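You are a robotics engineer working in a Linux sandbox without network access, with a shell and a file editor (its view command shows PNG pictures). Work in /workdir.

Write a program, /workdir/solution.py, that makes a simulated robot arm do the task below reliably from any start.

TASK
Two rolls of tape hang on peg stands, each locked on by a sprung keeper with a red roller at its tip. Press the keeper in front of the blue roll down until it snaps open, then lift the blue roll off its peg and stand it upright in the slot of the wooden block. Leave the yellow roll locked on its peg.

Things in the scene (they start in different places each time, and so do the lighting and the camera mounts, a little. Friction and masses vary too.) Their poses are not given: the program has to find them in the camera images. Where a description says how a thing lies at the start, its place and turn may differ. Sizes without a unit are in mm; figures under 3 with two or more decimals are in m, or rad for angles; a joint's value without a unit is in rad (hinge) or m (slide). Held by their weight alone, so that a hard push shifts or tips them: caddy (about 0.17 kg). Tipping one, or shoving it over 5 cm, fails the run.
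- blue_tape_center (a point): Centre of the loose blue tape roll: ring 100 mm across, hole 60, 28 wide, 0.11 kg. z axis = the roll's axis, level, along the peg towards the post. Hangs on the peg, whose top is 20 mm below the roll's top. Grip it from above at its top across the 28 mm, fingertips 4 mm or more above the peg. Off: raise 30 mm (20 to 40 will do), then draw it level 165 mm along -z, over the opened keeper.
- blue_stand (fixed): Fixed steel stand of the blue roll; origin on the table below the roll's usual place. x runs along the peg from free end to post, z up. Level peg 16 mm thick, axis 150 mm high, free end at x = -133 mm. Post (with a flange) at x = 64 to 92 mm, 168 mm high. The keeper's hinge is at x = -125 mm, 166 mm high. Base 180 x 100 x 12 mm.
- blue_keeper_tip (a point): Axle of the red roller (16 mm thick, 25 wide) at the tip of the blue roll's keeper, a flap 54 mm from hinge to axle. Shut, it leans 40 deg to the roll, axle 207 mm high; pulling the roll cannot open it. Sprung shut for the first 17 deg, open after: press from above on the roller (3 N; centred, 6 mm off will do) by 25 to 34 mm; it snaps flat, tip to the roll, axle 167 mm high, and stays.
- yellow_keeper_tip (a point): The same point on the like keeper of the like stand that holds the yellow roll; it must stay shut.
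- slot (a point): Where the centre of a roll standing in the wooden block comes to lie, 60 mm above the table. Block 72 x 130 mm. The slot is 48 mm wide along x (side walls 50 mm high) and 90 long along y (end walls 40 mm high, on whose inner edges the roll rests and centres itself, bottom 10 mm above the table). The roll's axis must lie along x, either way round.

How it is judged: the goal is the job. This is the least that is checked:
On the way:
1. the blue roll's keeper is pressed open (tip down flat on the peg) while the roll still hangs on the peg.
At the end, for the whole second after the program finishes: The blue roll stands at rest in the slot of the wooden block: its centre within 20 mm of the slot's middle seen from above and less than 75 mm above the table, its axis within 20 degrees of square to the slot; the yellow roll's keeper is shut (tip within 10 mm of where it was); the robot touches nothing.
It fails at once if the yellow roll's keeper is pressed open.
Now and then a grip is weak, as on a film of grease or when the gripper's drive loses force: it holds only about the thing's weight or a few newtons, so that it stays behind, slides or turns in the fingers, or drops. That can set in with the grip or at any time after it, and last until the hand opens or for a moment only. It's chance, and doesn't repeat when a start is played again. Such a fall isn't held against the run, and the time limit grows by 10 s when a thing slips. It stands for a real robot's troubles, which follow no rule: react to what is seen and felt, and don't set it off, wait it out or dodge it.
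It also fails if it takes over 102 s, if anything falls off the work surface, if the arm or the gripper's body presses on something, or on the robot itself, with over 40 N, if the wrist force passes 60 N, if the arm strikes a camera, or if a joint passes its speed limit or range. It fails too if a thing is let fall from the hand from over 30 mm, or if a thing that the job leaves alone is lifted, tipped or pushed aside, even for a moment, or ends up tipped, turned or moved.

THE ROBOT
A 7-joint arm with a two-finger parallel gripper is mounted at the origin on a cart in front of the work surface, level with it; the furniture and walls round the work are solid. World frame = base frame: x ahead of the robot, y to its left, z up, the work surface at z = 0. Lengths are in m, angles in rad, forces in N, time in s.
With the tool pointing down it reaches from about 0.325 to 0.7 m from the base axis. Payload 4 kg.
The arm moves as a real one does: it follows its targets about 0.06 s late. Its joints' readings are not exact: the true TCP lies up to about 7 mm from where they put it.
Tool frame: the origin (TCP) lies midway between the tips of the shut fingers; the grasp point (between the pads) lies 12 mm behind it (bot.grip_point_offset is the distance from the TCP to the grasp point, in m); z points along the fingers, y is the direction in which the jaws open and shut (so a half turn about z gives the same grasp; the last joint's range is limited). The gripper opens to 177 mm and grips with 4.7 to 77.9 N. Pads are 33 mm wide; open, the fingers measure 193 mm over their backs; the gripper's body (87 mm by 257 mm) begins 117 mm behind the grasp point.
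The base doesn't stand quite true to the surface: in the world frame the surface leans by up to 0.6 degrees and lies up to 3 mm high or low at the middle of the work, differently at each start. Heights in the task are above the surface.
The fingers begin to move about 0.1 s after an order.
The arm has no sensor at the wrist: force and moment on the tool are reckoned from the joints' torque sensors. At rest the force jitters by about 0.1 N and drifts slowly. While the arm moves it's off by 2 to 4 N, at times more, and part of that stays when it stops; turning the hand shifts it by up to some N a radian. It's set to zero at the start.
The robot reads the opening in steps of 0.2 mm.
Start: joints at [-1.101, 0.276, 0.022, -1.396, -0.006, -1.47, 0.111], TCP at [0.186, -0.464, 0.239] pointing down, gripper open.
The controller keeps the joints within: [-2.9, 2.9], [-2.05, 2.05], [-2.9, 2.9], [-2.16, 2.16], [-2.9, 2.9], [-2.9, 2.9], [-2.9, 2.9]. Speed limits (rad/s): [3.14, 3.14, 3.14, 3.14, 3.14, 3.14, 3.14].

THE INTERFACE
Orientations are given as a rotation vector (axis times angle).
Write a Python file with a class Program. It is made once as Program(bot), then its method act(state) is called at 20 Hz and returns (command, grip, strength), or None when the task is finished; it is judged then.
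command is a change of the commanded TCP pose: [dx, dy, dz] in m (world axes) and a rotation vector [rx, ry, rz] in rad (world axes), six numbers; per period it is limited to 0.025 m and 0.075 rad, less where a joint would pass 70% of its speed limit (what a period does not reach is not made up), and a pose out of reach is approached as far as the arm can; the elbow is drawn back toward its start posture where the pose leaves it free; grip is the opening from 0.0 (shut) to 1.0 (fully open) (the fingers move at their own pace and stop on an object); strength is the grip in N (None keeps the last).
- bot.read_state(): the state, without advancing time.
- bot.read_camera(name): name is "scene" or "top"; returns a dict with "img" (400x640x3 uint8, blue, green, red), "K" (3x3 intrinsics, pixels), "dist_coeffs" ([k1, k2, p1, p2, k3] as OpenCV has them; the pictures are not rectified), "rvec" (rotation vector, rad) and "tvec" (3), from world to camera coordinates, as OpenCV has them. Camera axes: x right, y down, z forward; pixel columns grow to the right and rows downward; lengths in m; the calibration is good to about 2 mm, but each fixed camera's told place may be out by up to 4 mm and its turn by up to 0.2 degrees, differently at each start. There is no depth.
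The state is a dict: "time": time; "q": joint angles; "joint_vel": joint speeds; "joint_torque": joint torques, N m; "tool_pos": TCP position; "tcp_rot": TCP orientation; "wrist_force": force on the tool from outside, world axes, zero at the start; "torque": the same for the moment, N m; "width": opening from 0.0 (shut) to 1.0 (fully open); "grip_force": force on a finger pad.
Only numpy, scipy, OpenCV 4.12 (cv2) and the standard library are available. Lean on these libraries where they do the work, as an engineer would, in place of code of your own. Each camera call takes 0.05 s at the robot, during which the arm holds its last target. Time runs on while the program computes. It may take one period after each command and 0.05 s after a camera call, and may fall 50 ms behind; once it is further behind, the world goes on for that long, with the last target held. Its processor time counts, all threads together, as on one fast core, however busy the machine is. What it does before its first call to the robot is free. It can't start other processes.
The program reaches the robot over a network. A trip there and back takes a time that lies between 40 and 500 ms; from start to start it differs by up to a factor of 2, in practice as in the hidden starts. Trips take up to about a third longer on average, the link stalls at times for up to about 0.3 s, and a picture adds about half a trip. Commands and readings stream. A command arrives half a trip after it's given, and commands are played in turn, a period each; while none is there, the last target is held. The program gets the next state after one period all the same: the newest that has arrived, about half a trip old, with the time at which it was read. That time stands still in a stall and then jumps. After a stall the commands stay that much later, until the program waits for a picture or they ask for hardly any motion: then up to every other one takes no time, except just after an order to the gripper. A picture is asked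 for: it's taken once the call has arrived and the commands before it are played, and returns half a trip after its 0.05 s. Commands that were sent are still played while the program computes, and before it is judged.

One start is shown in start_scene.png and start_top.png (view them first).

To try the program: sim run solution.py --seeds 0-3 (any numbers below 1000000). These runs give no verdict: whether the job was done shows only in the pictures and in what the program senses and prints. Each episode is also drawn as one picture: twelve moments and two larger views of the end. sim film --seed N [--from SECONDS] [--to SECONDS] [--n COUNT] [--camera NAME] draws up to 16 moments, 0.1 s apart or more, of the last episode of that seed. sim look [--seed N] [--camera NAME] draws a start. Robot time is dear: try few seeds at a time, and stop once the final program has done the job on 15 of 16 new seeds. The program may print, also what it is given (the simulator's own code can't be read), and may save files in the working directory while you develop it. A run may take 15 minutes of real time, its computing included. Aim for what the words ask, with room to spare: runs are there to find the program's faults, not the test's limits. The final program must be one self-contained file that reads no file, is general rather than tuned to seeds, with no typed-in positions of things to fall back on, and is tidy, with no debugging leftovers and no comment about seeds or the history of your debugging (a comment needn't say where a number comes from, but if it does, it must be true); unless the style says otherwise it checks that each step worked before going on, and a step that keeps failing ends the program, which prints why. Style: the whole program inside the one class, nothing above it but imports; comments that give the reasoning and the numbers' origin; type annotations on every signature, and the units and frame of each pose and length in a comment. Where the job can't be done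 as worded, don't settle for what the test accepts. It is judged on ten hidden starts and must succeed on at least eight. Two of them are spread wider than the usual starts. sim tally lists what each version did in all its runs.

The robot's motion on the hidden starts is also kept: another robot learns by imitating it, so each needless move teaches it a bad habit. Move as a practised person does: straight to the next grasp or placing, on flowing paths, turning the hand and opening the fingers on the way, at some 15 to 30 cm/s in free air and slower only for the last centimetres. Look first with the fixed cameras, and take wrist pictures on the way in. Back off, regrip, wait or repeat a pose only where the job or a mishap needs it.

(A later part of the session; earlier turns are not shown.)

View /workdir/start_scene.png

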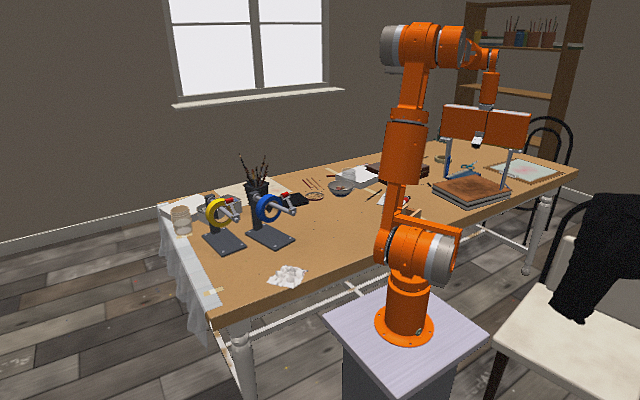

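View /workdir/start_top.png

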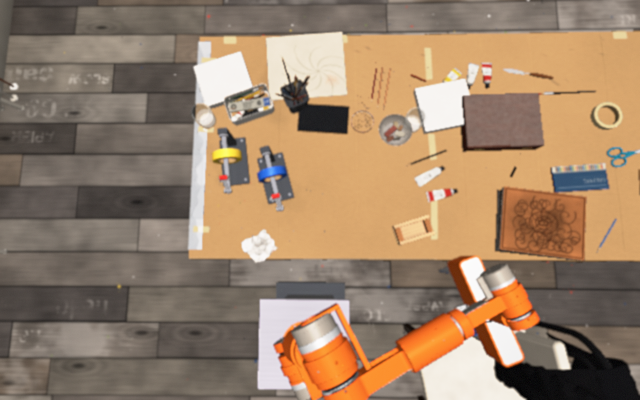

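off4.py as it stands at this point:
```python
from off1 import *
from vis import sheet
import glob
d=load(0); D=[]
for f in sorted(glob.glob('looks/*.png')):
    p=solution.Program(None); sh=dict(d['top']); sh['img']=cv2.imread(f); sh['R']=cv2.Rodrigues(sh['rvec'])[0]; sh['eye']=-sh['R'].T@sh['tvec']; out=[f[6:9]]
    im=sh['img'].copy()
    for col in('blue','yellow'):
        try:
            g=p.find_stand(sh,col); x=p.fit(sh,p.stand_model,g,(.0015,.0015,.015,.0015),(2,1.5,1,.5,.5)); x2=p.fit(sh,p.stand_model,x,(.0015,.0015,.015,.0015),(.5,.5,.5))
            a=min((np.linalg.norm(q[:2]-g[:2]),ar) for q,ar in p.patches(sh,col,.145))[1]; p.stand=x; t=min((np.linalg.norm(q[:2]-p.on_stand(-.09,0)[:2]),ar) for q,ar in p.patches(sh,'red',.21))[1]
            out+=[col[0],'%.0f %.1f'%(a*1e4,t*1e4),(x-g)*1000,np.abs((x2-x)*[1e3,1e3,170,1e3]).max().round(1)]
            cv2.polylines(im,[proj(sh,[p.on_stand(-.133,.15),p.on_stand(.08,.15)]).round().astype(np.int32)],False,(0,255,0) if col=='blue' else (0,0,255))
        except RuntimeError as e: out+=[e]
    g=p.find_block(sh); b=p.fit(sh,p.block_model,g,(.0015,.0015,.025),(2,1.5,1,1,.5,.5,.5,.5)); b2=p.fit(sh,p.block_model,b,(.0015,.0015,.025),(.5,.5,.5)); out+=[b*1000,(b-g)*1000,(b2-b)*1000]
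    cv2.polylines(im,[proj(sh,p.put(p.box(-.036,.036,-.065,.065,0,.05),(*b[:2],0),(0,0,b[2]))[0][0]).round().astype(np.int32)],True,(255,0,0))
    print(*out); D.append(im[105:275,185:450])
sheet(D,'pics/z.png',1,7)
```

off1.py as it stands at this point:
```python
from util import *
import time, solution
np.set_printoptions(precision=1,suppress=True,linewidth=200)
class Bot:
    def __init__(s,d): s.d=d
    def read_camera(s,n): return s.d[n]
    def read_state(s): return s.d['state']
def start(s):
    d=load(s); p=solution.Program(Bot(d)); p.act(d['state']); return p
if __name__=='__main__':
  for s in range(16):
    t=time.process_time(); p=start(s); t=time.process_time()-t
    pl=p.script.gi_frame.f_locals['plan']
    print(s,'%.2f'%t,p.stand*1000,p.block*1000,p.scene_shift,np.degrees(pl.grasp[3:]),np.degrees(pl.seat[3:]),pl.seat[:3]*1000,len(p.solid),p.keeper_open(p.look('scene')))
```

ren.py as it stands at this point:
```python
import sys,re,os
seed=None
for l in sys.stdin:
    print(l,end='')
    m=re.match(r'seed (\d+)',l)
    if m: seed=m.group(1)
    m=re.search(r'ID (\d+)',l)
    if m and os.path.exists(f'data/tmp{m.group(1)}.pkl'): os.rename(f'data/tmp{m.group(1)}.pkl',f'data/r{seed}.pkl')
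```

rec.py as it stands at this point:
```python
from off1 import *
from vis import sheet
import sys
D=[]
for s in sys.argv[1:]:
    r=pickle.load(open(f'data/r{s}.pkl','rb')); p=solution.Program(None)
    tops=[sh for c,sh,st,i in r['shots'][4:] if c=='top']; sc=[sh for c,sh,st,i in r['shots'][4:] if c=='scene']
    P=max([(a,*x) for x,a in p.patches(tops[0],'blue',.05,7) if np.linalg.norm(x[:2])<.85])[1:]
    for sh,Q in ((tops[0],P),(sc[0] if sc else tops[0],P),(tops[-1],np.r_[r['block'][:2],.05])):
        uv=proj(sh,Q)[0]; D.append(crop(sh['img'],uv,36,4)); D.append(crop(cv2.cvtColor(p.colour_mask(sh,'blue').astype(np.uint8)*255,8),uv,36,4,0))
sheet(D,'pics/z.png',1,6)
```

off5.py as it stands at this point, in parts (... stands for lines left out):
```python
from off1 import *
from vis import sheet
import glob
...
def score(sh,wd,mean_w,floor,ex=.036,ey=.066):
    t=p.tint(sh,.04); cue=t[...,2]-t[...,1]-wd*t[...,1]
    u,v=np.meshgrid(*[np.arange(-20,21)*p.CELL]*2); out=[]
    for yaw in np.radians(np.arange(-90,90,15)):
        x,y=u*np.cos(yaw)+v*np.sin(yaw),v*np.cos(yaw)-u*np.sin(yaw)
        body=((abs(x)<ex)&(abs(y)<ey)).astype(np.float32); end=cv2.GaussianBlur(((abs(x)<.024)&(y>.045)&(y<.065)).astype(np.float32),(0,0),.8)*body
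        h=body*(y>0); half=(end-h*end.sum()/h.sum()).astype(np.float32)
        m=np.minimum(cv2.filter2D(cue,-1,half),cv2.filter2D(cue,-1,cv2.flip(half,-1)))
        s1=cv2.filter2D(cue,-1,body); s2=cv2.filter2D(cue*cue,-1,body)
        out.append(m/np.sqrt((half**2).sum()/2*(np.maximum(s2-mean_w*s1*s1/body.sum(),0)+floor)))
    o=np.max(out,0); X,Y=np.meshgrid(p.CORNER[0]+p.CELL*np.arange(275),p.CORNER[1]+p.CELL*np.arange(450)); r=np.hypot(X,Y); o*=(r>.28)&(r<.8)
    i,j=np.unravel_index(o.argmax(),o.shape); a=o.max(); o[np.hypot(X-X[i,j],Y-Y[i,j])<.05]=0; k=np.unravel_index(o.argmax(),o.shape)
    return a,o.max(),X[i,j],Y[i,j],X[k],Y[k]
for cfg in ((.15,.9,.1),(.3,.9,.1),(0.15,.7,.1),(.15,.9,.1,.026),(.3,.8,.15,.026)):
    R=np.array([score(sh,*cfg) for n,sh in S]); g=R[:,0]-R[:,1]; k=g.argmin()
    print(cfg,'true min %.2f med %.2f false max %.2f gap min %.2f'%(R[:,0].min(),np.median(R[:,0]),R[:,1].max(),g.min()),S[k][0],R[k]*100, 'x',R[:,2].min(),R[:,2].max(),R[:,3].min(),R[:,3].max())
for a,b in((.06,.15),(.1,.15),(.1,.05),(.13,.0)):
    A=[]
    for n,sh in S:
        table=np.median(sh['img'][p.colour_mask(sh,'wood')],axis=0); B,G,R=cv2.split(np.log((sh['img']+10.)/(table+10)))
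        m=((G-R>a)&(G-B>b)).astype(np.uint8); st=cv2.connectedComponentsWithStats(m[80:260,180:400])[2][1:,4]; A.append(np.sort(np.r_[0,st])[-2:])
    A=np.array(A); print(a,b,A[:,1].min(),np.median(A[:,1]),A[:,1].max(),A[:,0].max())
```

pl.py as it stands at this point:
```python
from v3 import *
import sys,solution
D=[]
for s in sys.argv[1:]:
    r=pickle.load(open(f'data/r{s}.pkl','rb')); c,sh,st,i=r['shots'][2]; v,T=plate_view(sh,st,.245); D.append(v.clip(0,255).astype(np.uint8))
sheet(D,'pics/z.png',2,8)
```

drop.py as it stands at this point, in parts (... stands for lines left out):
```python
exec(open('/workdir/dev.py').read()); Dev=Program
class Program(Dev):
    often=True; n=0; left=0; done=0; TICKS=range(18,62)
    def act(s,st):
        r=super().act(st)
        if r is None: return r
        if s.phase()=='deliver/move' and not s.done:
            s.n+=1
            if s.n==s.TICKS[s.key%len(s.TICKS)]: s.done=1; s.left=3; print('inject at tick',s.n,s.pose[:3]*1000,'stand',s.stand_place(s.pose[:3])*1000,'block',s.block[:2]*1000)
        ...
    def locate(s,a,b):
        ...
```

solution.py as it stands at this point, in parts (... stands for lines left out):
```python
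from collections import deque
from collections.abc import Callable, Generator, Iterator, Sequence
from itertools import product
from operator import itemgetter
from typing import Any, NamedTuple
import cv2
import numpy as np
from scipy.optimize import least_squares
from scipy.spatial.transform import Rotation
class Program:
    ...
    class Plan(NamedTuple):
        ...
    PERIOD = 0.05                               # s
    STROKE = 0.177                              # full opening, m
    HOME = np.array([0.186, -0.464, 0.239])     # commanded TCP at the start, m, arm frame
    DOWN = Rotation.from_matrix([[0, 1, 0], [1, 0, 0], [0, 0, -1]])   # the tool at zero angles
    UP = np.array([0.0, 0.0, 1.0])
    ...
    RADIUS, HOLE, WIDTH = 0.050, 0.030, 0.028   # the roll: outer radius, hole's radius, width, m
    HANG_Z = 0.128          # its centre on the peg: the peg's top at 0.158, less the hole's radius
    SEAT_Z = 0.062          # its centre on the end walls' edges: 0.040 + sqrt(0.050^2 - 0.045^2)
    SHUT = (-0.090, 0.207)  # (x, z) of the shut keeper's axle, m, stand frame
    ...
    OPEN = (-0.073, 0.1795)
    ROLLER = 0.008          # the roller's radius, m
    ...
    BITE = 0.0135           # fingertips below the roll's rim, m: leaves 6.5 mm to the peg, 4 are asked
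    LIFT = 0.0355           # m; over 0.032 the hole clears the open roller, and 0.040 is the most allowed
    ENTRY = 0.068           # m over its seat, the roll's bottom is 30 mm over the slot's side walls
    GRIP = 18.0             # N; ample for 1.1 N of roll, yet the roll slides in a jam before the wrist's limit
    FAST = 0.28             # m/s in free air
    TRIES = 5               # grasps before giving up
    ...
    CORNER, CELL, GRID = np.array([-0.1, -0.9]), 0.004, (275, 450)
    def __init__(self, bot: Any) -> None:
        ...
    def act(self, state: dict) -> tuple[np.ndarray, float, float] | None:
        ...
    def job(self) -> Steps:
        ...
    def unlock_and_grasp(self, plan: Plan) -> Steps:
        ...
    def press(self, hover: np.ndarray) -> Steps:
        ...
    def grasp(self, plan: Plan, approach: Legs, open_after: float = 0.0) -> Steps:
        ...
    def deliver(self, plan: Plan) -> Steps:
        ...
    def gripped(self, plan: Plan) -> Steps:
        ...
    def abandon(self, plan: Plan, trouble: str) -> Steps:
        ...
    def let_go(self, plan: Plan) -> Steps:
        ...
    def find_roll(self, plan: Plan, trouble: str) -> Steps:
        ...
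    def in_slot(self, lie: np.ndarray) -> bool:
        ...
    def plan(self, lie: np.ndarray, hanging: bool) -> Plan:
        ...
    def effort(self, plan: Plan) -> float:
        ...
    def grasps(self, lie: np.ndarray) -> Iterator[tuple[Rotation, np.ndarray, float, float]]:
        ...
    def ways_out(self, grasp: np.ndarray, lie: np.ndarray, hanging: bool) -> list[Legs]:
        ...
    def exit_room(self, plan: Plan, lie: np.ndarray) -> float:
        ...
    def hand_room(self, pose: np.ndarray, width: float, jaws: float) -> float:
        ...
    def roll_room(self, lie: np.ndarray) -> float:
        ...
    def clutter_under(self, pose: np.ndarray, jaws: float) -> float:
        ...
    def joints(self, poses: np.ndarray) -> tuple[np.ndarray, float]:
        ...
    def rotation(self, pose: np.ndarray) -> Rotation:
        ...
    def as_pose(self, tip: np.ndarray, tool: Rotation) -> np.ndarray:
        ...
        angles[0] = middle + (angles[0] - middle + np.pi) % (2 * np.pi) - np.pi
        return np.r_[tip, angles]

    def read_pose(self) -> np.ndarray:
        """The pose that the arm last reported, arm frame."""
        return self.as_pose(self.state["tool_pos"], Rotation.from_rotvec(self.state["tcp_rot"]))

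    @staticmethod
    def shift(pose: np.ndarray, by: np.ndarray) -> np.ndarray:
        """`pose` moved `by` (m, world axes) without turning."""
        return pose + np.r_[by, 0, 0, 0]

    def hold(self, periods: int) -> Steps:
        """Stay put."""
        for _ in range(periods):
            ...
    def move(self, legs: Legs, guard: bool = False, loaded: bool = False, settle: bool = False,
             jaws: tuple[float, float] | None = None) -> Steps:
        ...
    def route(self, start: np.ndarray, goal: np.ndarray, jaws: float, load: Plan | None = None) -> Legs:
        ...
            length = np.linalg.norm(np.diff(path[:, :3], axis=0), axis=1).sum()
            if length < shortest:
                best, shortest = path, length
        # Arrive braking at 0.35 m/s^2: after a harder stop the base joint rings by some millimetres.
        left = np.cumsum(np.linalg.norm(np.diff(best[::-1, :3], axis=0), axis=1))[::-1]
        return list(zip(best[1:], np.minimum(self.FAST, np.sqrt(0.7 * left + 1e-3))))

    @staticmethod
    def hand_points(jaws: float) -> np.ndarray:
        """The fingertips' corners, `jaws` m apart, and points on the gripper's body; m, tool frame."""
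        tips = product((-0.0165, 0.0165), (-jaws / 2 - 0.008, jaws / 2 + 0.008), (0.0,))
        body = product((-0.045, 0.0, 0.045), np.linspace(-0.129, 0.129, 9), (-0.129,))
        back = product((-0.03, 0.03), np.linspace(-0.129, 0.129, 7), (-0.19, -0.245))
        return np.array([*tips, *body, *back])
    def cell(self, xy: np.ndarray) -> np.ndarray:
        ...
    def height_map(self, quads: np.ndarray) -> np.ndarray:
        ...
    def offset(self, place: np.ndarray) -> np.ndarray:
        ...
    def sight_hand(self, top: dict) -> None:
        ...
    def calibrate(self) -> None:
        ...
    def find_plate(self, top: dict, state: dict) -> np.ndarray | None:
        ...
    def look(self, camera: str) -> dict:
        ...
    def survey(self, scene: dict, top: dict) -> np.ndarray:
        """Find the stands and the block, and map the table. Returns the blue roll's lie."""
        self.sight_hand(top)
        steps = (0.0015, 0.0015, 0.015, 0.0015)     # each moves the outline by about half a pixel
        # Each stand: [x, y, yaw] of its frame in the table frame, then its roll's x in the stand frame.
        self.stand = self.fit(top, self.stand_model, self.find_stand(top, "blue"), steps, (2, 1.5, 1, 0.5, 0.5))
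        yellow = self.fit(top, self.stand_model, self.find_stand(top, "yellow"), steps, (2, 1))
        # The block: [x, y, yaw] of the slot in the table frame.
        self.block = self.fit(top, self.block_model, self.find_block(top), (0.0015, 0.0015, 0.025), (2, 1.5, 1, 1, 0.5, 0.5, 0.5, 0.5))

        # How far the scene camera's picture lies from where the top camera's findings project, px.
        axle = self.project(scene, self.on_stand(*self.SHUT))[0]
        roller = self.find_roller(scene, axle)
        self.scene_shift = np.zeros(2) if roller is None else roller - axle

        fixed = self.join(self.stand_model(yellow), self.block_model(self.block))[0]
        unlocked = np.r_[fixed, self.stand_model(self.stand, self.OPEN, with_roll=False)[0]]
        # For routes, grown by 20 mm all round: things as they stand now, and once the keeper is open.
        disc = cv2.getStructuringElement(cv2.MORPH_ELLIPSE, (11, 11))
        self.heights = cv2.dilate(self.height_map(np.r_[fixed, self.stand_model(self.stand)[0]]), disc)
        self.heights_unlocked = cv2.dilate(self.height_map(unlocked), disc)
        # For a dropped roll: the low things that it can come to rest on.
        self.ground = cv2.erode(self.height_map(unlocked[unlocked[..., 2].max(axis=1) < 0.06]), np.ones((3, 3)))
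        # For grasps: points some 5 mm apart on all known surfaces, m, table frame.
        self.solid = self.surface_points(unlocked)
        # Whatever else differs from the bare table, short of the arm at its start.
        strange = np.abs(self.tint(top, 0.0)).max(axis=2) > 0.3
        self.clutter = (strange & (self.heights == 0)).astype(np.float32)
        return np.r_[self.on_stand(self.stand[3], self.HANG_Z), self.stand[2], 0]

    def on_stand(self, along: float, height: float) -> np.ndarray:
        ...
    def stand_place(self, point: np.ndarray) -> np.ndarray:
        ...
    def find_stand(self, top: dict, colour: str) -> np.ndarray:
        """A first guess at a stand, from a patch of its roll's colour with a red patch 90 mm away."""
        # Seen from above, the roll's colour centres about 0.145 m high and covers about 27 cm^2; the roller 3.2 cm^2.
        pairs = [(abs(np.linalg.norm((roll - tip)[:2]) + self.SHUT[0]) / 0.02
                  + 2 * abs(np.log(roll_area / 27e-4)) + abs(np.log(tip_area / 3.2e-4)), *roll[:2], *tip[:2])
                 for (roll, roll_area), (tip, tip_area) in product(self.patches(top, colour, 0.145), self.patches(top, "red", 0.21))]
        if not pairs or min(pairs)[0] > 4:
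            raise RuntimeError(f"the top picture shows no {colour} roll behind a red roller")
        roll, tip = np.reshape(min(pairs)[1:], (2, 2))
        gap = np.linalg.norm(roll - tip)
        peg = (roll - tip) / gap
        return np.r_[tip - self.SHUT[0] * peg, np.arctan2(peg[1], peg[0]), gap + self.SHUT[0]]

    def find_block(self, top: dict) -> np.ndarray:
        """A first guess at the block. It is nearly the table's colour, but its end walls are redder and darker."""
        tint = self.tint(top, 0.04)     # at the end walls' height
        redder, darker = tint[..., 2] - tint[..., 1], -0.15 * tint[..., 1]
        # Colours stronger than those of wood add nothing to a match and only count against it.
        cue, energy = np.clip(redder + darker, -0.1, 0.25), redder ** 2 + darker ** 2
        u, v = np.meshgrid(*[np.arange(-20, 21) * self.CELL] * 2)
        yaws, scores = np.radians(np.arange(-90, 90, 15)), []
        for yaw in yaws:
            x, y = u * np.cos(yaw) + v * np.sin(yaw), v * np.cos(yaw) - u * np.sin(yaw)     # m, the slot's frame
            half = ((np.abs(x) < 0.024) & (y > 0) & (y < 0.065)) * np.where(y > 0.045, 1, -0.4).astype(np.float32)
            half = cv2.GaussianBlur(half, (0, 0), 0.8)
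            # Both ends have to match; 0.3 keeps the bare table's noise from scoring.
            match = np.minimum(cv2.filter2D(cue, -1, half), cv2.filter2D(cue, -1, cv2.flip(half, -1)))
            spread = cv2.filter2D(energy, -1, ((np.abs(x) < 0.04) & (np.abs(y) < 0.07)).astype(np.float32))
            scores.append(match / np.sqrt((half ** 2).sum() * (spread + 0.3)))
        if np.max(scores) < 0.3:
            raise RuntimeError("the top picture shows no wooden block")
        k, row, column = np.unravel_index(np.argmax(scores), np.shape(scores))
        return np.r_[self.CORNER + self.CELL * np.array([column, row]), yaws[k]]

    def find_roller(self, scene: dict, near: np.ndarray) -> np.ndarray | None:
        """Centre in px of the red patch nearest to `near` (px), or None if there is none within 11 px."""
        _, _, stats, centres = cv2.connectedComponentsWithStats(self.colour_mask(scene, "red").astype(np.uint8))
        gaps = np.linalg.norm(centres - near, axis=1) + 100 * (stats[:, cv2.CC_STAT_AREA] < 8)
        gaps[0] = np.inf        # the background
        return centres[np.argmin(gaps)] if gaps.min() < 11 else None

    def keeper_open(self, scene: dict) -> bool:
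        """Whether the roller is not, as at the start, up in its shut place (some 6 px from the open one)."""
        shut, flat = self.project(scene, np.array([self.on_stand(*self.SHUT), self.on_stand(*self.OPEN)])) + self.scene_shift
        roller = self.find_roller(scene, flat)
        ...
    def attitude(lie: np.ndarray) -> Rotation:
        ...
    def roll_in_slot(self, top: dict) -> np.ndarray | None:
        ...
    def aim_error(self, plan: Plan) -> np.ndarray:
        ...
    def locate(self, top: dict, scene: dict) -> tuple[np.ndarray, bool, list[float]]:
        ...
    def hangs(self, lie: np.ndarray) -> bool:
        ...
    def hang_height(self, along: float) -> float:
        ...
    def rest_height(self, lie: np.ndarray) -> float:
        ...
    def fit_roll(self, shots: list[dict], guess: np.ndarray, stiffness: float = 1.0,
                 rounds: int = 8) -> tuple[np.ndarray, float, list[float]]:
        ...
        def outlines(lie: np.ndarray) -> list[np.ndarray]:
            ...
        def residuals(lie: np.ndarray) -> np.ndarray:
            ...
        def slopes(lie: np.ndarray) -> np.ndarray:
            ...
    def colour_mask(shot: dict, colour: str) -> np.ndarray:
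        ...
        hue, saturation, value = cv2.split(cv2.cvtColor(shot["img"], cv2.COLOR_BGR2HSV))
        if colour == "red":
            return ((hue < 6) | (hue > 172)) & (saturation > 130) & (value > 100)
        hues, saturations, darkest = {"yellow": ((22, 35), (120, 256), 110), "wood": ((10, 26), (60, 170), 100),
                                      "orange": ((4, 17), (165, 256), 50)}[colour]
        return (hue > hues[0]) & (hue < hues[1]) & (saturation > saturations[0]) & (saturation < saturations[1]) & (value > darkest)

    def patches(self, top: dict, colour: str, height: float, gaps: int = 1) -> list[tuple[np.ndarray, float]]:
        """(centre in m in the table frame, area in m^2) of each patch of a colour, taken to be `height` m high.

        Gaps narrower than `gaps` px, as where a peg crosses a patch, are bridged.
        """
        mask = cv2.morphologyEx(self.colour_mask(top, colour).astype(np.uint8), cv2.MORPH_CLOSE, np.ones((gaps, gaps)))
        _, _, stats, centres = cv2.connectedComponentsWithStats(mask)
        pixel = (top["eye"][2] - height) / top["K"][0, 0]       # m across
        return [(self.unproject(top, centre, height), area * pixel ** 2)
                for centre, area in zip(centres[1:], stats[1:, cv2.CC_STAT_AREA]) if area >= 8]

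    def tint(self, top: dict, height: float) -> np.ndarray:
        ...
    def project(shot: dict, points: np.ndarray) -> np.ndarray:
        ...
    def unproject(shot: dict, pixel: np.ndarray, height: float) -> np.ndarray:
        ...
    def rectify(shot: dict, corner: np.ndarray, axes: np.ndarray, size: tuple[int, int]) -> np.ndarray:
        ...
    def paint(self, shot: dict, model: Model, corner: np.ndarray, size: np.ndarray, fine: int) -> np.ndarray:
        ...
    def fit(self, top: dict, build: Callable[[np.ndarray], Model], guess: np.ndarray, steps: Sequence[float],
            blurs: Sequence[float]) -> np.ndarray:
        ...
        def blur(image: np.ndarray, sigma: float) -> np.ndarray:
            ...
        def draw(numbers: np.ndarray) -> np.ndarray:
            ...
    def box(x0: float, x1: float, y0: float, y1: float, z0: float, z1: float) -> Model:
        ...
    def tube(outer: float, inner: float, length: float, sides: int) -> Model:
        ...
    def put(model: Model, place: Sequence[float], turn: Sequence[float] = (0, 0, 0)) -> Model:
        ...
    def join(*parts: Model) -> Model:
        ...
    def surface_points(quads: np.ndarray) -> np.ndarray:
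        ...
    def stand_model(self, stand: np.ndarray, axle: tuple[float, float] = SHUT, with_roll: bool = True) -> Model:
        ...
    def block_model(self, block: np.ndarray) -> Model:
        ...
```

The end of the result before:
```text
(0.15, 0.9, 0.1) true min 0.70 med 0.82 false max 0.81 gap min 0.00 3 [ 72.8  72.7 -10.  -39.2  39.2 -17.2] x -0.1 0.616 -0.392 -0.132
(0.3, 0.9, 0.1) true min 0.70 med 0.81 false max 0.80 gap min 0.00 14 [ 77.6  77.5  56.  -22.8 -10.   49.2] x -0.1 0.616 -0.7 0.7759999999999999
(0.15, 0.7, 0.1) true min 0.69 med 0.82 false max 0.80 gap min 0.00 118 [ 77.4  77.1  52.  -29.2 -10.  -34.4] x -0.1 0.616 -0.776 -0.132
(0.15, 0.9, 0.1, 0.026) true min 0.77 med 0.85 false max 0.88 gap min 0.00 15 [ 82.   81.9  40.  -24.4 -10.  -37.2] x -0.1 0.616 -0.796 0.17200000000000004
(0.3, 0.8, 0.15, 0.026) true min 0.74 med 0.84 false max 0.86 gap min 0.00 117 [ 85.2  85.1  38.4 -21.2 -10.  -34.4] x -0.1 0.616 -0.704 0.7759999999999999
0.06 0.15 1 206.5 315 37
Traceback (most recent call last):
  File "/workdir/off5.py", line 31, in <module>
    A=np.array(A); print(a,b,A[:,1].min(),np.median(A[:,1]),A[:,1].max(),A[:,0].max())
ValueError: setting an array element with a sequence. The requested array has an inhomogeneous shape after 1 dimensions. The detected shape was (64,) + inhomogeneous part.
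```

```bash
cd /workdir; python3 - <<'E'
s=open('off5.py').read()
s=s.replace("+floor)))","+floor))/(1+(cv2.filter2D(en,-1,body)/body.sum()/lim)**2))").replace("ey=.066):","ey=.066,lim=.03):").replace("    u,v=np","    en=(t[...,2]-t[...,1])**2+(.25*t[...,1])**2+(.3*(t[...,1]-t[...,0]))**2\n    u,v=np")
s=s.replace("((.15,.9,.1),(.3,.9,.1),(0.15,.7,.1),(.15,.9,.1,.026),(.3,.8,.15,.026))","((.15,1,.1),(.3,1,.1),(0.3,1,.3),(.15,1,.1,.036,.066,.02),(.3,1,.15,.04,.07))")
s=s.replace("((.06,.15),(.1,.15),(.1,.05),(.13,.0))","((-.05,.2),(-.05,.3),(-.1,.25),(0,.15),(0,.2))").replace("np.r_[0,st]","np.r_[0,0,st]")
open('off5.py','w').write(s)
E
export OMP_NUM_THREADS=1 OPENBLAS_NUM_THREADS=1; python3 off5.py
```

```text
(0.15, 1, 0.1) true min 0.53 med 0.78 false max 0.55 gap min 0.01 135 [ 53.4  52.6  16.  -26.8   5.2  74. ] x 0.16 0.616 -0.38 -0.132
(0.3, 1, 0.1) true min 0.61 med 0.76 false max 0.65 gap min 0.06 135 [ 60.6  55.1  16.  -26.4   5.6  79.2] x 0.16 0.616 -0.38 -0.132
(0.3, 1, 0.3) true min 0.58 med 0.75 false max 0.63 gap min 0.05 135 [ 58.   52.7  16.  -26.4   5.6  79.2] x 0.16 0.616 -0.38 -0.132
(0.15, 1, 0.1, 0.036, 0.066, 0.02) true min 0.50 med 0.74 false max 0.51 gap min 0.00 135 [ 51.5  51.4  16.  -26.8   5.2  74. ] x 0.016 0.616 -0.38 0.7320000000000001
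(0.3, 1, 0.15, 0.04, 0.07) true min 0.51 med 0.74 false max 0.57 gap min 0.06 135 [ 51.5  45.2  16.  -26.4  27.2  12.8] x 0.16 0.616 -0.38 -0.132
-0.05 0.2 147 291.0 345 47
-0.05 0.3 142 271.5 317 38
-0.1 0.25 250 282.0 336 45
0 0.15 102 301.5 350 42
0 0.2 102 288.0 341 36
```

```bash
cd /workdir; cat > z3.py <<'E'
exec(open('off5.py').read().split("for cfg")[0])
D=[]
for n,c in (('135',(373,187)),('118',(390,193)),('136',(397,230)),('126',(359,217))):
    sh=dict(S)[n]; D.append(crop(sh['img'],c,28,6)); t=np.log(sh['img']+10.)-np.log(np.median(sh['img'][p.colour_mask(sh,'wood')],axis=0)+10)
    for f in (t[...,2]-t[...,1],t[...,2]-t[...,0],-t[...,1]/2): D.append(crop(cv2.cvtColor(np.clip(128+600*f,0,255).astype(np.uint8),8),c,28,6))
sheet(D,'pics/z.png',1,4)
E
python3 z3.py
```

View /workdir/pics/z.png

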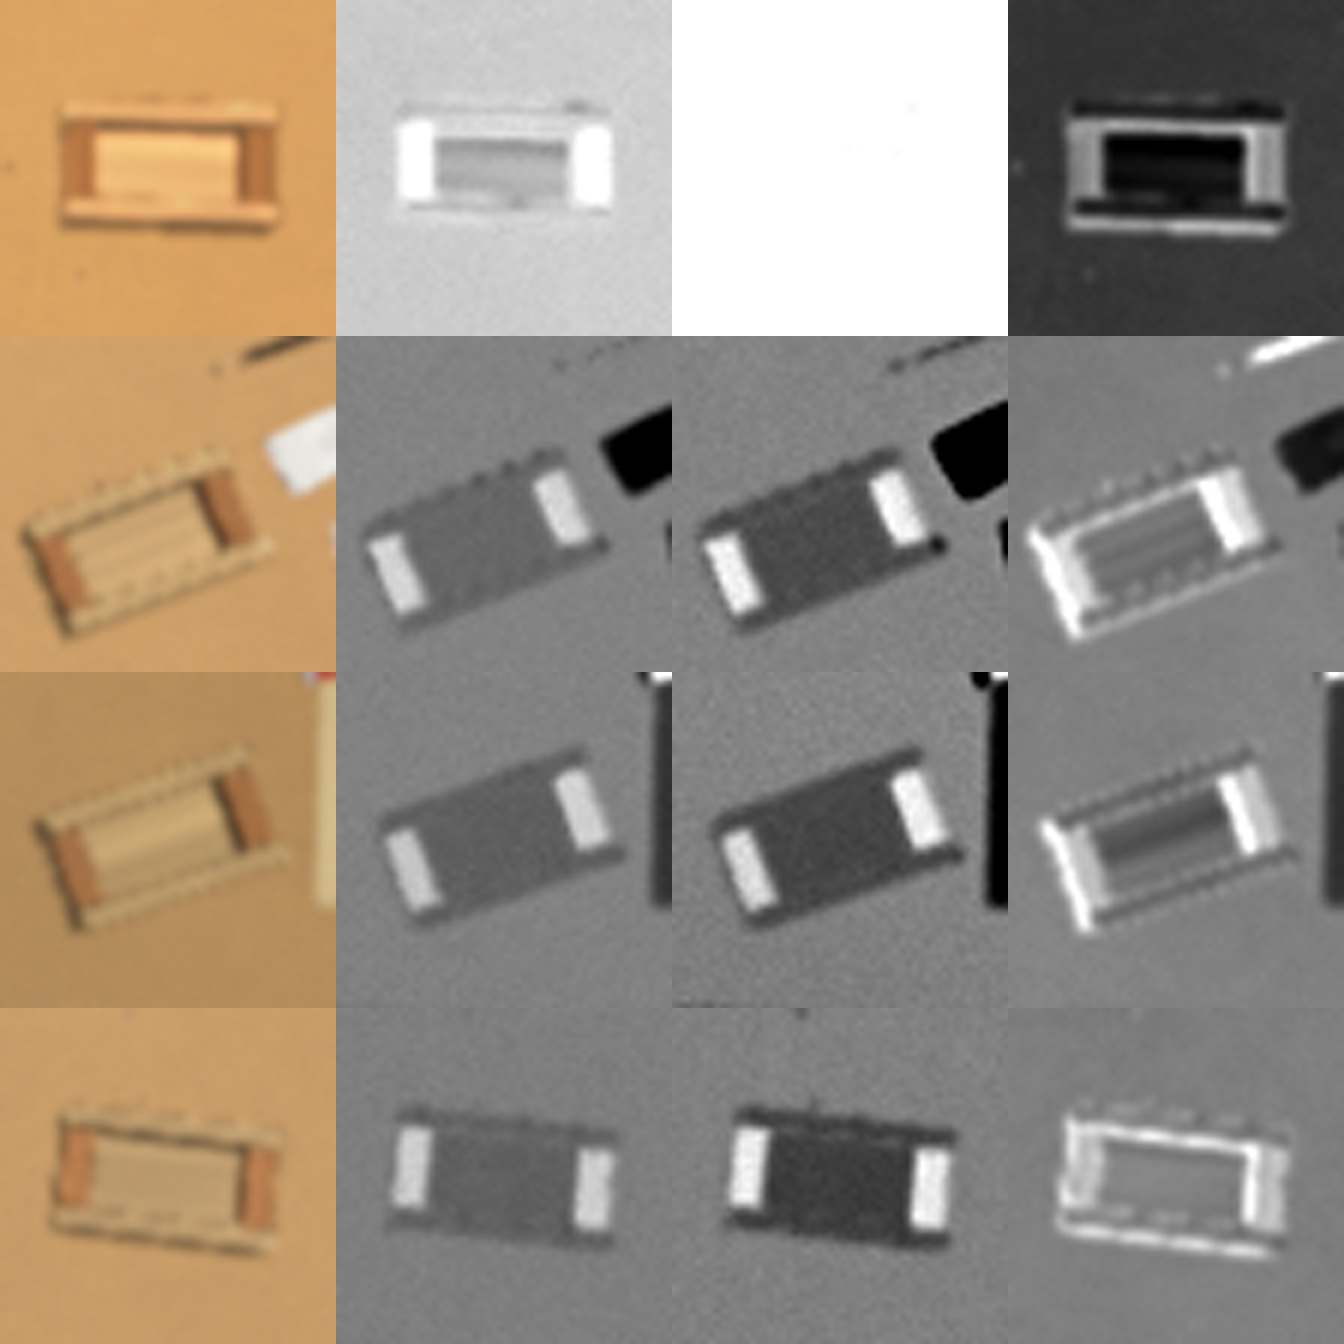

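```bash
cd /workdir; python3 - <<'E'
s=open('solution.py').read()
def rep(a,b):
    global s
    assert s.count(a)==1,(s.count(a),a); s=s.replace(a,b)
def sub(a,b,new):
    global s
    i=s.index(a); j=s.index(b,i); s=s[:i]+new+s[j:]
sub("    def tint(","    @staticmethod\n    def project",'''    def tint(self, top: dict) -> np.ndarray:
        """Log of each pixel's colour over the bare table's, which cancels the lighting."""
        # Most of what lies ahead of the robot and in its reach is bare table.
        ahead = np.array([[r * np.cos(b), r * np.sin(b), 0] for r, b in product(np.linspace(0.35, 0.7, 15), np.linspace(-0.7, 0.7, 30))])
        columns, rows = np.rint(self.project(top, ahead)).astype(int).T
        table = np.median(top["img"][rows, columns], axis=0).astype(np.float32)
        return np.log((top["img"] + np.float32(10)) / (table + 10))     # 10 tames the noise of dark pixels

    def table_map(self, top: dict, height: float) -> np.ndarray:
        """Map of tint() in the plane `height` m above the table."""
        return self.rectify(dict(top, img=self.tint(top)), np.r_[self.CORNER, height], np.eye(3)[:, :2] * self.CELL, self.GRID)

''')
rep("np.abs(self.tint(top, 0.0))","np.abs(self.table_map(top, 0.0))")
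sub("    def find_block(","    def find_roller(",'''    def find_block(self, top: dict) -> np.ndarray:
        """A first guess at the block. It is nearly the table's colour, but its two end walls are redder."""
        blue, green, red = cv2.split(self.table_map(top, 0.04))     # at the end walls' height
        cue = red - 0.7 * green - 0.3 * blue
        unlike_wood = (red - green) ** 2 + (0.3 * (green - blue)) ** 2 + (0.25 * green) ** 2
        u, v = np.meshgrid(*[np.arange(-20, 21) * self.CELL] * 2)
        yaws, scores = np.radians(np.arange(-90, 90, 15)), []
        for yaw in yaws:
            x, y = u * np.cos(yaw) + v * np.sin(yaw), v * np.cos(yaw) - u * np.sin(yaw)     # m, the slot's frame
            body = ((np.abs(x) < 0.036) & (np.abs(y) < 0.066)).astype(np.float32)
            wall = cv2.GaussianBlur(((np.abs(x) < 0.024) & (y > 0.045)) * body, (0, 0), 0.8) * body
            half = body * (y > 0)
            pattern = wall - half * wall.sum() / half.sum()
            # Normalised correlation, of which both ends must have their share; 0.1 keeps the bare
            # table's noise from scoring, and colours far from wood count against a place.
            match = np.minimum(cv2.filter2D(cue, -1, pattern), cv2.filter2D(cue, -1, cv2.flip(pattern, -1)))
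            spread = cv2.filter2D(cue ** 2, -1, body) - cv2.filter2D(cue, -1, body) ** 2 / body.sum()
            doubt = 1 + (cv2.filter2D(unlike_wood, -1, body) / body.sum() / 0.03) ** 2
            scores.append(match / np.sqrt((pattern ** 2).sum() / 2 * (spread.clip(0) + 0.1)) / doubt)
        places = self.CORNER + self.CELL * np.dstack(np.meshgrid(*map(np.arange, self.GRID)))    # m, table frame
        scores = np.array(scores) * (np.abs(np.linalg.norm(places, axis=2) - 0.52) < 0.25)      # in reach
        k, row, column = np.unravel_index(np.argmax(scores), scores.shape)
        if scores.max() < 0.5:
            raise RuntimeError("the top picture shows no wooden block")
        return np.r_[places[row, column], yaws[k]]

''')
sub("    @staticmethod\n    def colour_mask","    def patches(",'''    def colour_mask(self, shot: dict, colour: str) -> np.ndarray:
        """The pixels of one colour. The bounds were read from pictures under different lights."""
        if colour in ("blue", "bluish"):
            # Haze washes the roll's dark side out to nearly grey; "bluish" goes as far as the steel allows.
            blue, green, red = cv2.split(shot["img"].astype(np.float32))
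            mask = blue - np.maximum(red, 0.85 * green) > (0.22 if colour == "blue" else 0.12) * blue + 6
            return cv2.medianBlur((mask & (blue > green)).astype(np.uint8), 3) > 0
        if colour == "yellow":      # less blue than the table and hardly redder; for the top camera only
            blue, green, red = cv2.split(self.tint(shot))
            return (green - blue > 0.25) & (red - green < 0.1)
        hue, saturation, value = cv2.split(cv2.cvtColor(shot["img"], cv2.COLOR_BGR2HSV))    # hue from 0 to 180
        if colour == "red":
            return ((hue < 6) | (hue > 172)) & (saturation > 130) & (value > 100)
        return (hue > 4) & (hue < 17) & (saturation > 165) & (value > 50)                   # the robot's orange

''')
rep("covers about 27 cm^2; the roller 3.2 cm^2","covers about 30 cm^2; the roller 3 cm^2")
rep("roll_area / 27e-4","roll_area / 30e-4"); rep("tip_area / 3.2e-4","tip_area / 3e-4")
open('solution.py','w').write(s)
E
cat > off6.py <<'E'
exec(open('off5.py').read().split("def score")[0])
import sys
R=[]
def tr(fr,ev,arg):
    if fr.f_code.co_name!='find_block': return None
    def loc(fr,ev,arg):
        if ev=='return':
            o=fr.f_locals['scores'].max(0).copy(); P=fr.f_locals['places']; a=o.max(); o[np.linalg.norm(P-arg[:2],axis=2)<.05]=0; R.append([a,o.max(),*arg[:2]])
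        return loc
    return loc
sys.settrace(tr); t=time.process_time()
for n,sh in S: p.find_block(sh)
sys.settrace(None); R=np.array(R); print((time.process_time()-t)/64,R.min(0)*100,R.max(0)*100,(R[:,0]-R[:,1]).min())
E
export OMP_NUM_THREADS=1 OPENBLAS_NUM_THREADS=1; python3 off6.py; python3 off4.py | awk '{print}' | cut -c1-170 | sed -n '1,48p' | tr -s ' ' | awk 'NR%4==0 || /^(110|111|135|138|141)/'; python3 off1.py | cut -c1-110
```

```text
0.518280221703125 [ 61.2  34.4  36.  -38. ] [ 89.5  46.1  61.2 -13.2] 0.25239279866218567
103 b 29 3.1 [-4.3 -0.6 -2.8 0.7] 0.1 y 31 3.3 [-3.5 -0.2 9.8 0.8] 0.2 [ 451.2 -317.2 -240. ] [-0.8 -1.2 21.8] [-0. -0. -0.5]
107 b 32 3.1 [-5.5 2.2 89.5 2. ] 0.1 y 30 3.0 [-3.8 -2.4 -1.5 2.3] 0.1 [ 389.7 -340.4 -143.3] [ 1.7 -4.4 118.5] [-0. -0. -0.]
110 b 30 3.2 [ -3.5 -0.8 -13.3 -0.7] 0.2 y 28 2.9 [-3.2 3.3 30.7 0.5] 0.4 [ 445.8 -202.5 248.7] [ -2.2 -2.5 -13.1] [-0. -0. -0.6]
111 b 30 3.1 [ 2.8 4. 89.4 -5.2] 0.2 y 31 3.4 [ 1.3 -0.8 15.8 -2.4] 0.3 [ 432.1 -385.6 324.2] [ 0.1 -5.6 62.4] [ 0.2 -0.1 -1.3]
115 b 31 3.3 [ -1.5 -3.1 -35.2 -2. ] 0.0 y 32 2.9 [-2.2 -0.5 15.4 -0.6] 0.1 [ 431.4 -299.9 -214.5] [-0.6 0.1 47.3] [-0. -0. -0.2]
119 b 31 3.2 [-2.4 4.7 57.1 -0.4] 0.1 y 30 3.1 [-2.2 0.6 6.8 -0.3] 0.1 [ 492.6 -323.5 64.1] [ 0.6 -3.5 64.1] [-0. -0. 0.1]
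123 b 31 3.4 [ 0.4 2.6 30.3 -4.7] 0.0 y 31 3.2 [-0.2 -0.4 -7.5 -2.2] 0.1 [ 408.1 -357.6 -223.3] [ 0.1 -1.6 38.5] [-0. -0.1 0.1]
127 b 31 2.9 [ 4.2 5.8 78.4 -8.4] 0.1 y 29 2.8 [ 3.3 0.4 3.1 -6. ] 0.1 [ 612.8 -250.7 -320.1] [ 0.8 1.3 -58.3] [-0.1 0.1 -0.5]
131 b 30 3.1 [-2.7 4.7 58.7 -1. ] 0.3 y 30 3.4 [-1.4 -0.4 -4.2 -1.7] 0.0 [ 501.4 -224.1 -208.5] [-2.6 -0.1 53.3] [0. 0. 0.1]
135 b 25 3.3 [ 0.2 -1. -1.6 -5.1] 0.2 y 27 3.3 [ -1.6 -0.6 -18.1 -1.1] 0.1 [ 567.6 -248.5 -25.4] [ -0.4 -0.5 -25.4] [ 0. -0. -0.4]
138 b 26 3.0 [-1.8 2. 21.4 -3.3] 0.0 y 26 2.9 [-2.4 1.8 0.1 -0.7] 0.2 [ 483.5 -239.9 -84.2] [ -0.5 -3.9 -84.2] [-0. -0. -0.1]
139 b 30 2.9 [-0.8 2.7 52.6 -1.8] 0.1 y 30 2.8 [-1.2 -0.9 -6.9 -1.3] 0.0 [ 473.1 -201.5 -398.9] [ 1.1 -1.5 124.7] [-0. -0. -0.2]
141 b 29 2.9 [-2.7 6.2 64.9 1.6] 1.2 y 28 2.8 [-2.6 4.9 37.4 1.9] 0.1 [ 359.4 -187.1 -90.3] [ -0.6 0.9 -90.3] [-0. -0. -0.5]
143 b 27 2.9 [ 2.1 1.8 30.4 -7.5] 0.6 y 28 2.7 [ 3.9 -1. 8.4 -7.3] 0.0 [ 401.3 -281.7 70.8] [ 1.3 -1.7 70.8] [0. 0. 0.]
147 b 30 3.2 [-1.4 4.5 24.7 -1.9] 0.1 y 31 2.9 [-0.4 3.7 29.6 -2. ] 0.2 [ 418.6 -262.4 178.1] [ -1.4 -2.4 -83.7] [-0. -0. 0.2]
0 0.74 [ 605.2  121.  -160.5    2.8] [ 451.8 -340.4 -381.4] [ 2.2 -1.1] [-189.2    0.     0. ] [-201.9    0.  
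1 0.76 [ 552.7 -103.7  418.9   -2.1] [ 363.3 -311.   199.9] [ 0.5 -1. ] [-156.    0.    0.] [-168.5    0.     
2 0.78 [565.5 315.1 -25.3   0.8] [ 433.4 -211.7 -124. ] [0.1 0.2] [-181.4    0.     0. ] [-187.1    0.     0. 
3 0.79 [600.2  84.3 250.8  -2.5] [ 391.9 -173.3 -397.1] [-0.7 -1. ] [-165.6    0.     0. ] [-202.8    0.     0
4 0.74 [647.4 264.9 207.5   2. ] [ 520.3 -323.8  154.8] [ 0.  -1.8] [-168.1    0.     0. ] [-171.1    0.    -0
5 0.77 [ 521.3   20.2 -194.5    3.3] [ 409.4 -321.2   49.3] [-0.3 -1.4] [-191.1    0.     0. ] [-177.2    0.  
6 0.79 [ 642.4  168.1 -194.3   -1.3] [ 553.2 -275.8  108.9] [-1.4 -2.6] [-191.1    0.     0. ] [-173.8    0.  
7 0.78 [523.  -52.9  79.4  -0.8] [ 427.1 -299.4 -225.9] [ 0.8 -0.6] [-175.5    0.     0. ] [-192.9    0.    -0
8 0.75 [492.7 178.   -4.1   0.4] [ 384.2 -177.7  329.2] [ 0.2 -2. ] [-180.2    0.     0. ] [-161.1    0.     0
9 0.80 [649.2 103.5 -50.5   1.1] [ 476.9 -287.4 -178.1] [0.  0.1] [-182.9    0.     0. ] [-190.2    0.     0. 
10 0.80 [ 671.7  144.  -531.7    4. ] [ 425.8 -381.8 -220.9] [ 0.  -1.7] [-210.5    0.     0. ] [-192.7    0. 
11 0.80 [ 582.8  165.5 -620.5    0.2] [ 445.6 -245.7  387.2] [-1.4  0.9] [-35.5   0.    0. ] [22.2  0.  -0. ] 
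12 0.81 [ 538.4 -128.  -106.1    1.6] [ 427.7 -338.1  134.2] [ 1.6 -1.6] [-186.1    0.     0. ] [-172.3   -0. 
13 0.80 [ 597.8  -76.8 -295.3    3.3] [ 431.2 -267.5 -198.7] [ 2.2 -0.6] [-196.9    0.     0. ] [-191.4    0. 
14 0.75 [612.7 -51.  -56.1  -0.7] [ 561.8 -228.4  -28.8] [ 0.7 -0.9] [-183.2    0.     0. ] [-181.7    0.     
15 0.80 [652.  188.8 -54.8   3.3] [ 403.6 -248.4 -138.3] [ 2.1 -0.1] [-183.1    0.     0. ] [-187.9    0.    -
```

```bash
cd /workdir; sed -i 's/TICKS=range(18,62)/TICKS=range(23,56)/' drop.py; sim run drop.py --seeds 24-29 | python3 ren.py | grep -v drawn; python3 rec.py 24 25 26 27 28 29
```

View /workdir/pics/z.png

```text
seed 24: ran (16.61 s, 0.68 s of it while the program computed)
  peaks (forces smoothed over 0.04 s; joint_speed as a share of its limit): {'wrist_N': 25.66, 'joint_speed': 0.34}
  printed:
    ID 81127326
    inject at tick 50 [ 358.4 -233.9  171.6] stand [-151.1 -217.3  171.6] block [ 360.2 -251. ]
    The roll slipped out of the fingers; looking for it.
    slot err x -2.9 y 0.1 z 62.0 yaw 0.2 tilt 0.1
    The blue roll stands in the slot.
    plates [[-4.9, 5.6], [-4.9, 0.9]] rise 0.0 depth 33.7 Fpress 26 Fcarry 7 mingrip 0.0
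seed 25: ran (28.22 s, 1.04 s of it while the program computed)
  peaks (forces smoothed over 0.04 s; joint_speed as a share of its limit): {'wrist_N': 22.24, 'joint_speed': 0.28}
  printed:
    ID 84143020
    inject at tick 39 [396.9  97.3 194.1] stand [-206.5 -107.   194.1] block [ 405.2 -365.7]
    The roll slipped out of the fingers; looking for it.
    locate [ 408.  -252.6   48.5] [3.5 3.2] False [85.1 64.5] cpu 0.33
    plan t=17.5 lie [ 408.  -252.6   48.5] [3.5 3.2] False grasp [-176.5    3.2    0. ] seat [-185.4    0.    -0. ] 0.028 1 cpu 0.03
    slot err x -3.1 y 1.5 z 62.0 yaw 0.6 tilt 0.4
    The blue roll stands in the slot.
    plates [[-5.6, 1.9], [-8.5, -6.7]] rise -1.4 depth 33.0 Fpress 25 Fcarry 9 mingrip 0.0
seed 26: ran (28.1 s, 0.88 s of it while the program computed)
  peaks (forces smoothed over 0.04 s; joint_speed as a share of its limit): {'wrist_N': 22.3, 'joint_speed': 0.3}
  printed:
    ID 88655640
    inject at tick 41 [389.7  99.1 192.6] stand [-158.9 -140.9  192.6] block [ 501.6 -330.8]
    The roll slipped out of the fingers; looking for it.
    locate [ 386.9 -253.5   51.6] [-1.8  3.7] False [89.7 54. ] cpu 0.31
    plan t=17.4 lie [ 386.9 -253.5   51.6] [-1.8  3.7] False grasp [-181.8    3.7    0. ] seat [-192.    0.    0.] 0.028 1 cpu 0.03
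    slot err x -2.5 y 0.8 z 62.0 yaw 0.7 tilt 0.4
    The blue roll stands in the slot.
    plates [[-8.6, 8.2], [-5.3, -2.6]] rise -4.0 depth 33.5 Fpress 21 Fcarry 6 mingrip 0.0
seed 27: ran (27.01 s, 1.28 s of it while the program computed)
  peaks (forces smoothed over 0.04 s; joint_speed as a share of its limit): {'wrist_N': 19.99, 'joint_speed': 0.29}
  printed:
    ID 72979909
    inject at tick 36 [452.4 -95.3 186.8] stand [-182.2  -61.   186.8] block [ 430.6 -173.3]
    The roll slipped out of the fingers; looking for it.
    locate [680.7 -58.4 128. ] [-6.1  0. ] True [0. 0.] cpu 0.25
    locate [680.3 -58.3 128. ] [-6.1  0. ] True [0. 0.] cpu 0.24
    locate [680.7 -58.4 128. ] [-6.1  0. ] True [0. 0.] cpu 0.30
    Giving up: the blue roll is nowhere in view within the arm's reach.
    plates [[-1.9, 0.8], [-0.4, -1.4]] rise 2.6 depth 33.7 Fpress 21 Fcarry 7 mingrip 0.0
seed 28: ran (27.03 s, 1.07 s of it while the program computed)
  peaks (forces smoothed over 0.04 s; joint_speed as a share of its limit): {'wrist_N': 21.75, 'joint_speed': 0.32}
  printed:
    ID 78356740
    inject at tick 45 [396.7  39.4 189.8] stand [-151.6 -190.   189.8] block [ 387.3 -224.4]
    The roll slipped out of the fingers; looking for it.
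    locate [ 306.7 -218.4   49.7] [156.8  -3.6] False [88.9 17. ] cpu 0.36
    plan t=17.4 lie [ 306.7 -218.4   49.7] [156.8  -3.6] False grasp [-203.2    3.6    0. ] seat [-196.1    0.     0. ] 0.028 1 cpu 0.04
    slot err x -1.8 y 0.5 z 62.0 yaw 0.7 tilt 0.3
    The blue roll stands in the slot.
    plates [[-4.0, 3.5], [-2.0, 0.1]] rise 2.1 depth 33.2 Fpress 25 Fcarry 4 mingrip 0.0
seed 29: ran (28.0 s, 1.09 s of it while the program computed)
  peaks (forces smoothed over 0.04 s; joint_speed as a share of its limit): {'wrist_N': 20.85, 'joint_speed': 0.4}
  printed:
    ID 80938503
    inject at tick 53 [369.5 -60.1 182.9] stand [-140.6 -297.3  182.9] block [ 539.1 -222.9]
    The roll slipped out of the fingers; looking for it.
    locate [ 381.9 -201.1   50.3] [-175.2   -1.6] False [82.7 78.1] cpu 0.32
    plan t=17.4 lie [ 381.9 -201.1   50.3] [-175.2   -1.6] False grasp [-175.2    1.6    0. ] seat [-159.6    0.    -0. ] 0.028 1 cpu 0.04
    slot err x -0.3 y 1.7 z 62.0 yaw 1.7 tilt 0.3
    The blue roll stands in the slot.
    plates [[-3.3, 4.0], [-6.8, -1.9]] rise -1.3 depth 33.4 Fpress 22 Fcarry 6 mingrip 0.0
6 run
Traceback (most recent call last):
  File "/workdir/rec.py", line 8, in <module>
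    P=max([(a,*x) for x,a in p.patches(tops[0],'blue',.05,7) if np.linalg.norm(x[:2])<.85])[1:]
      ~~~^^^^^^^^^^^^^^^^^^^^^^^^^^^^^^^^^^^^^^^^^^^^^^^^^^^^^^^^^^^^^^^^^^^^^^^^^^^^^^^^^^
ValueError: max() iterable argument is empty
```

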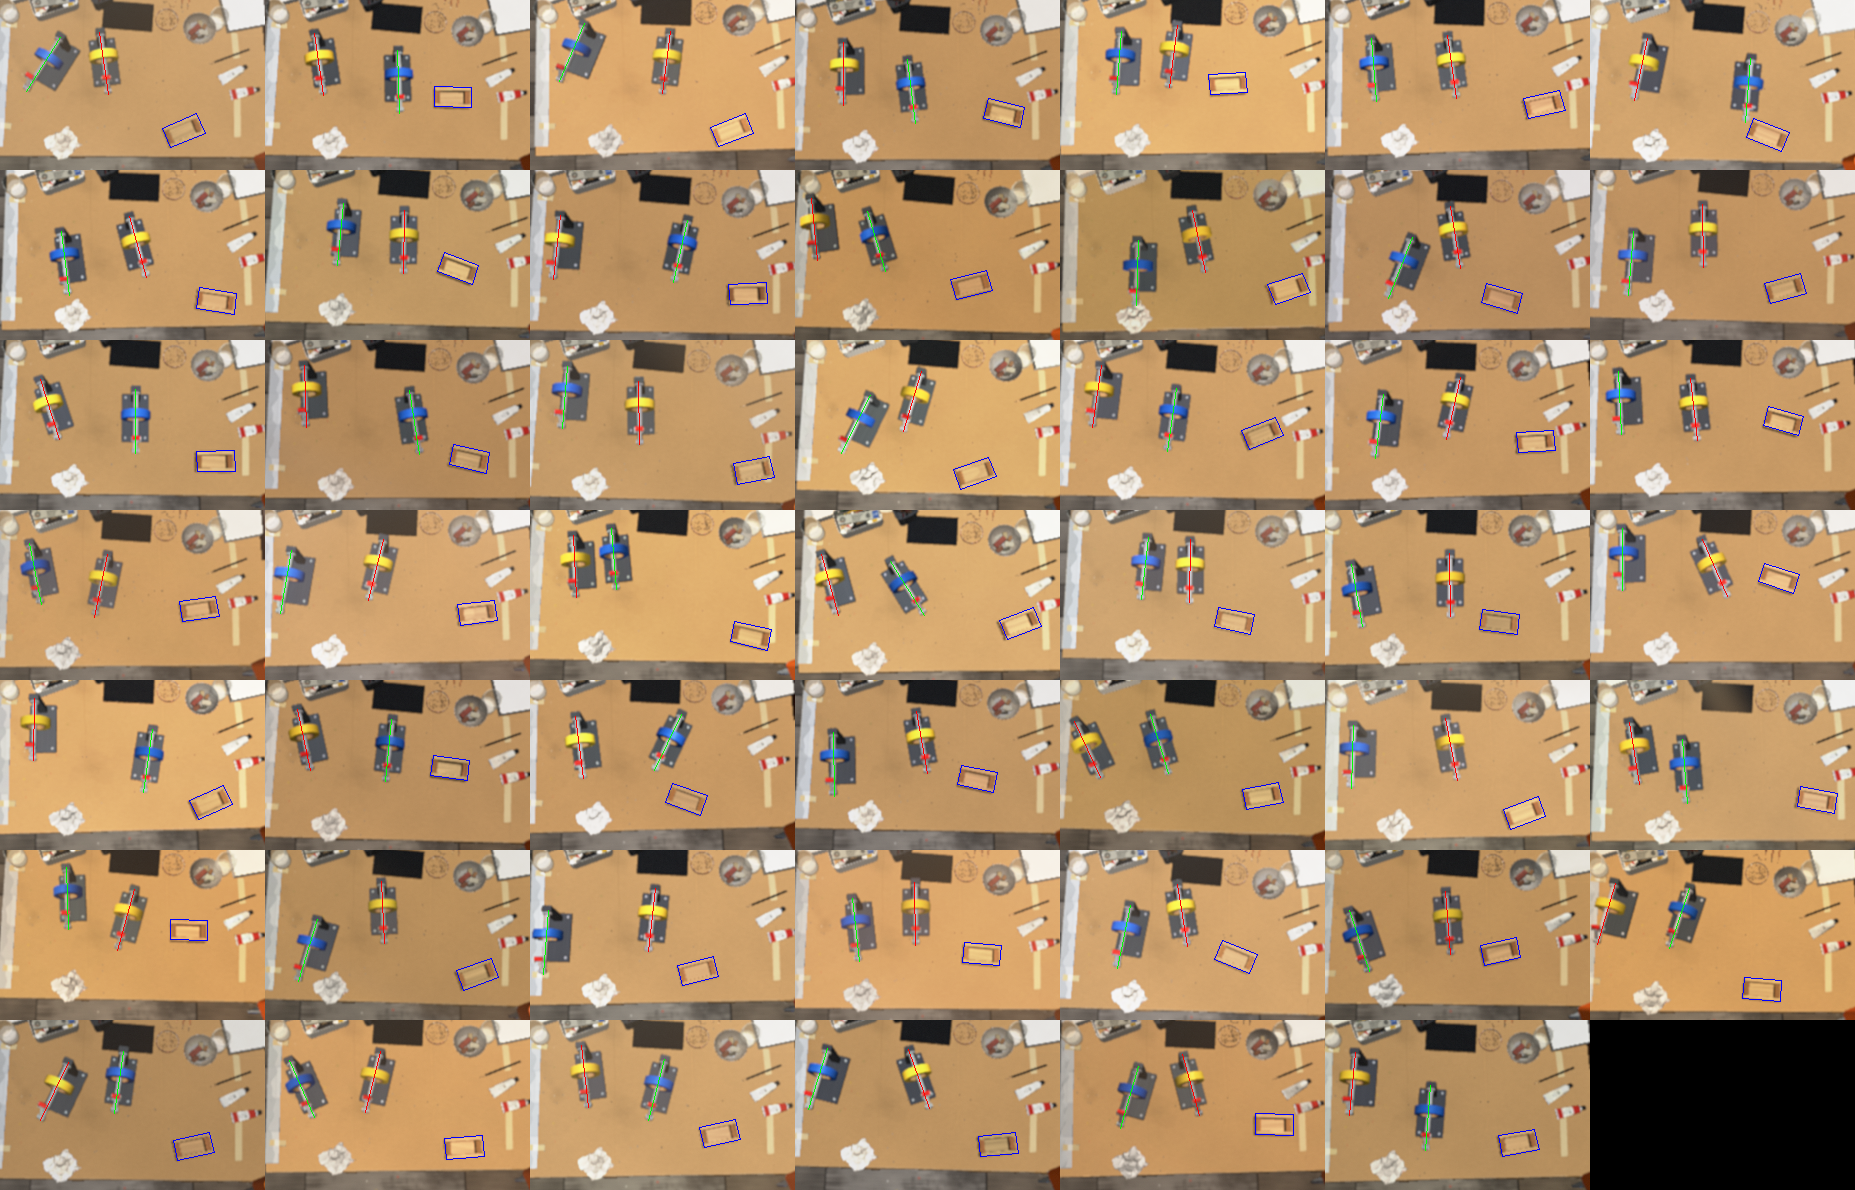

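```bash
cd /workdir; sim film --seed 27 --from 9.6 --to 13.4 --n 12 --camera top
```

View /workdir/pics/part_2_27.png

```text
picture: /workdir/pics/part_2_27.png
```

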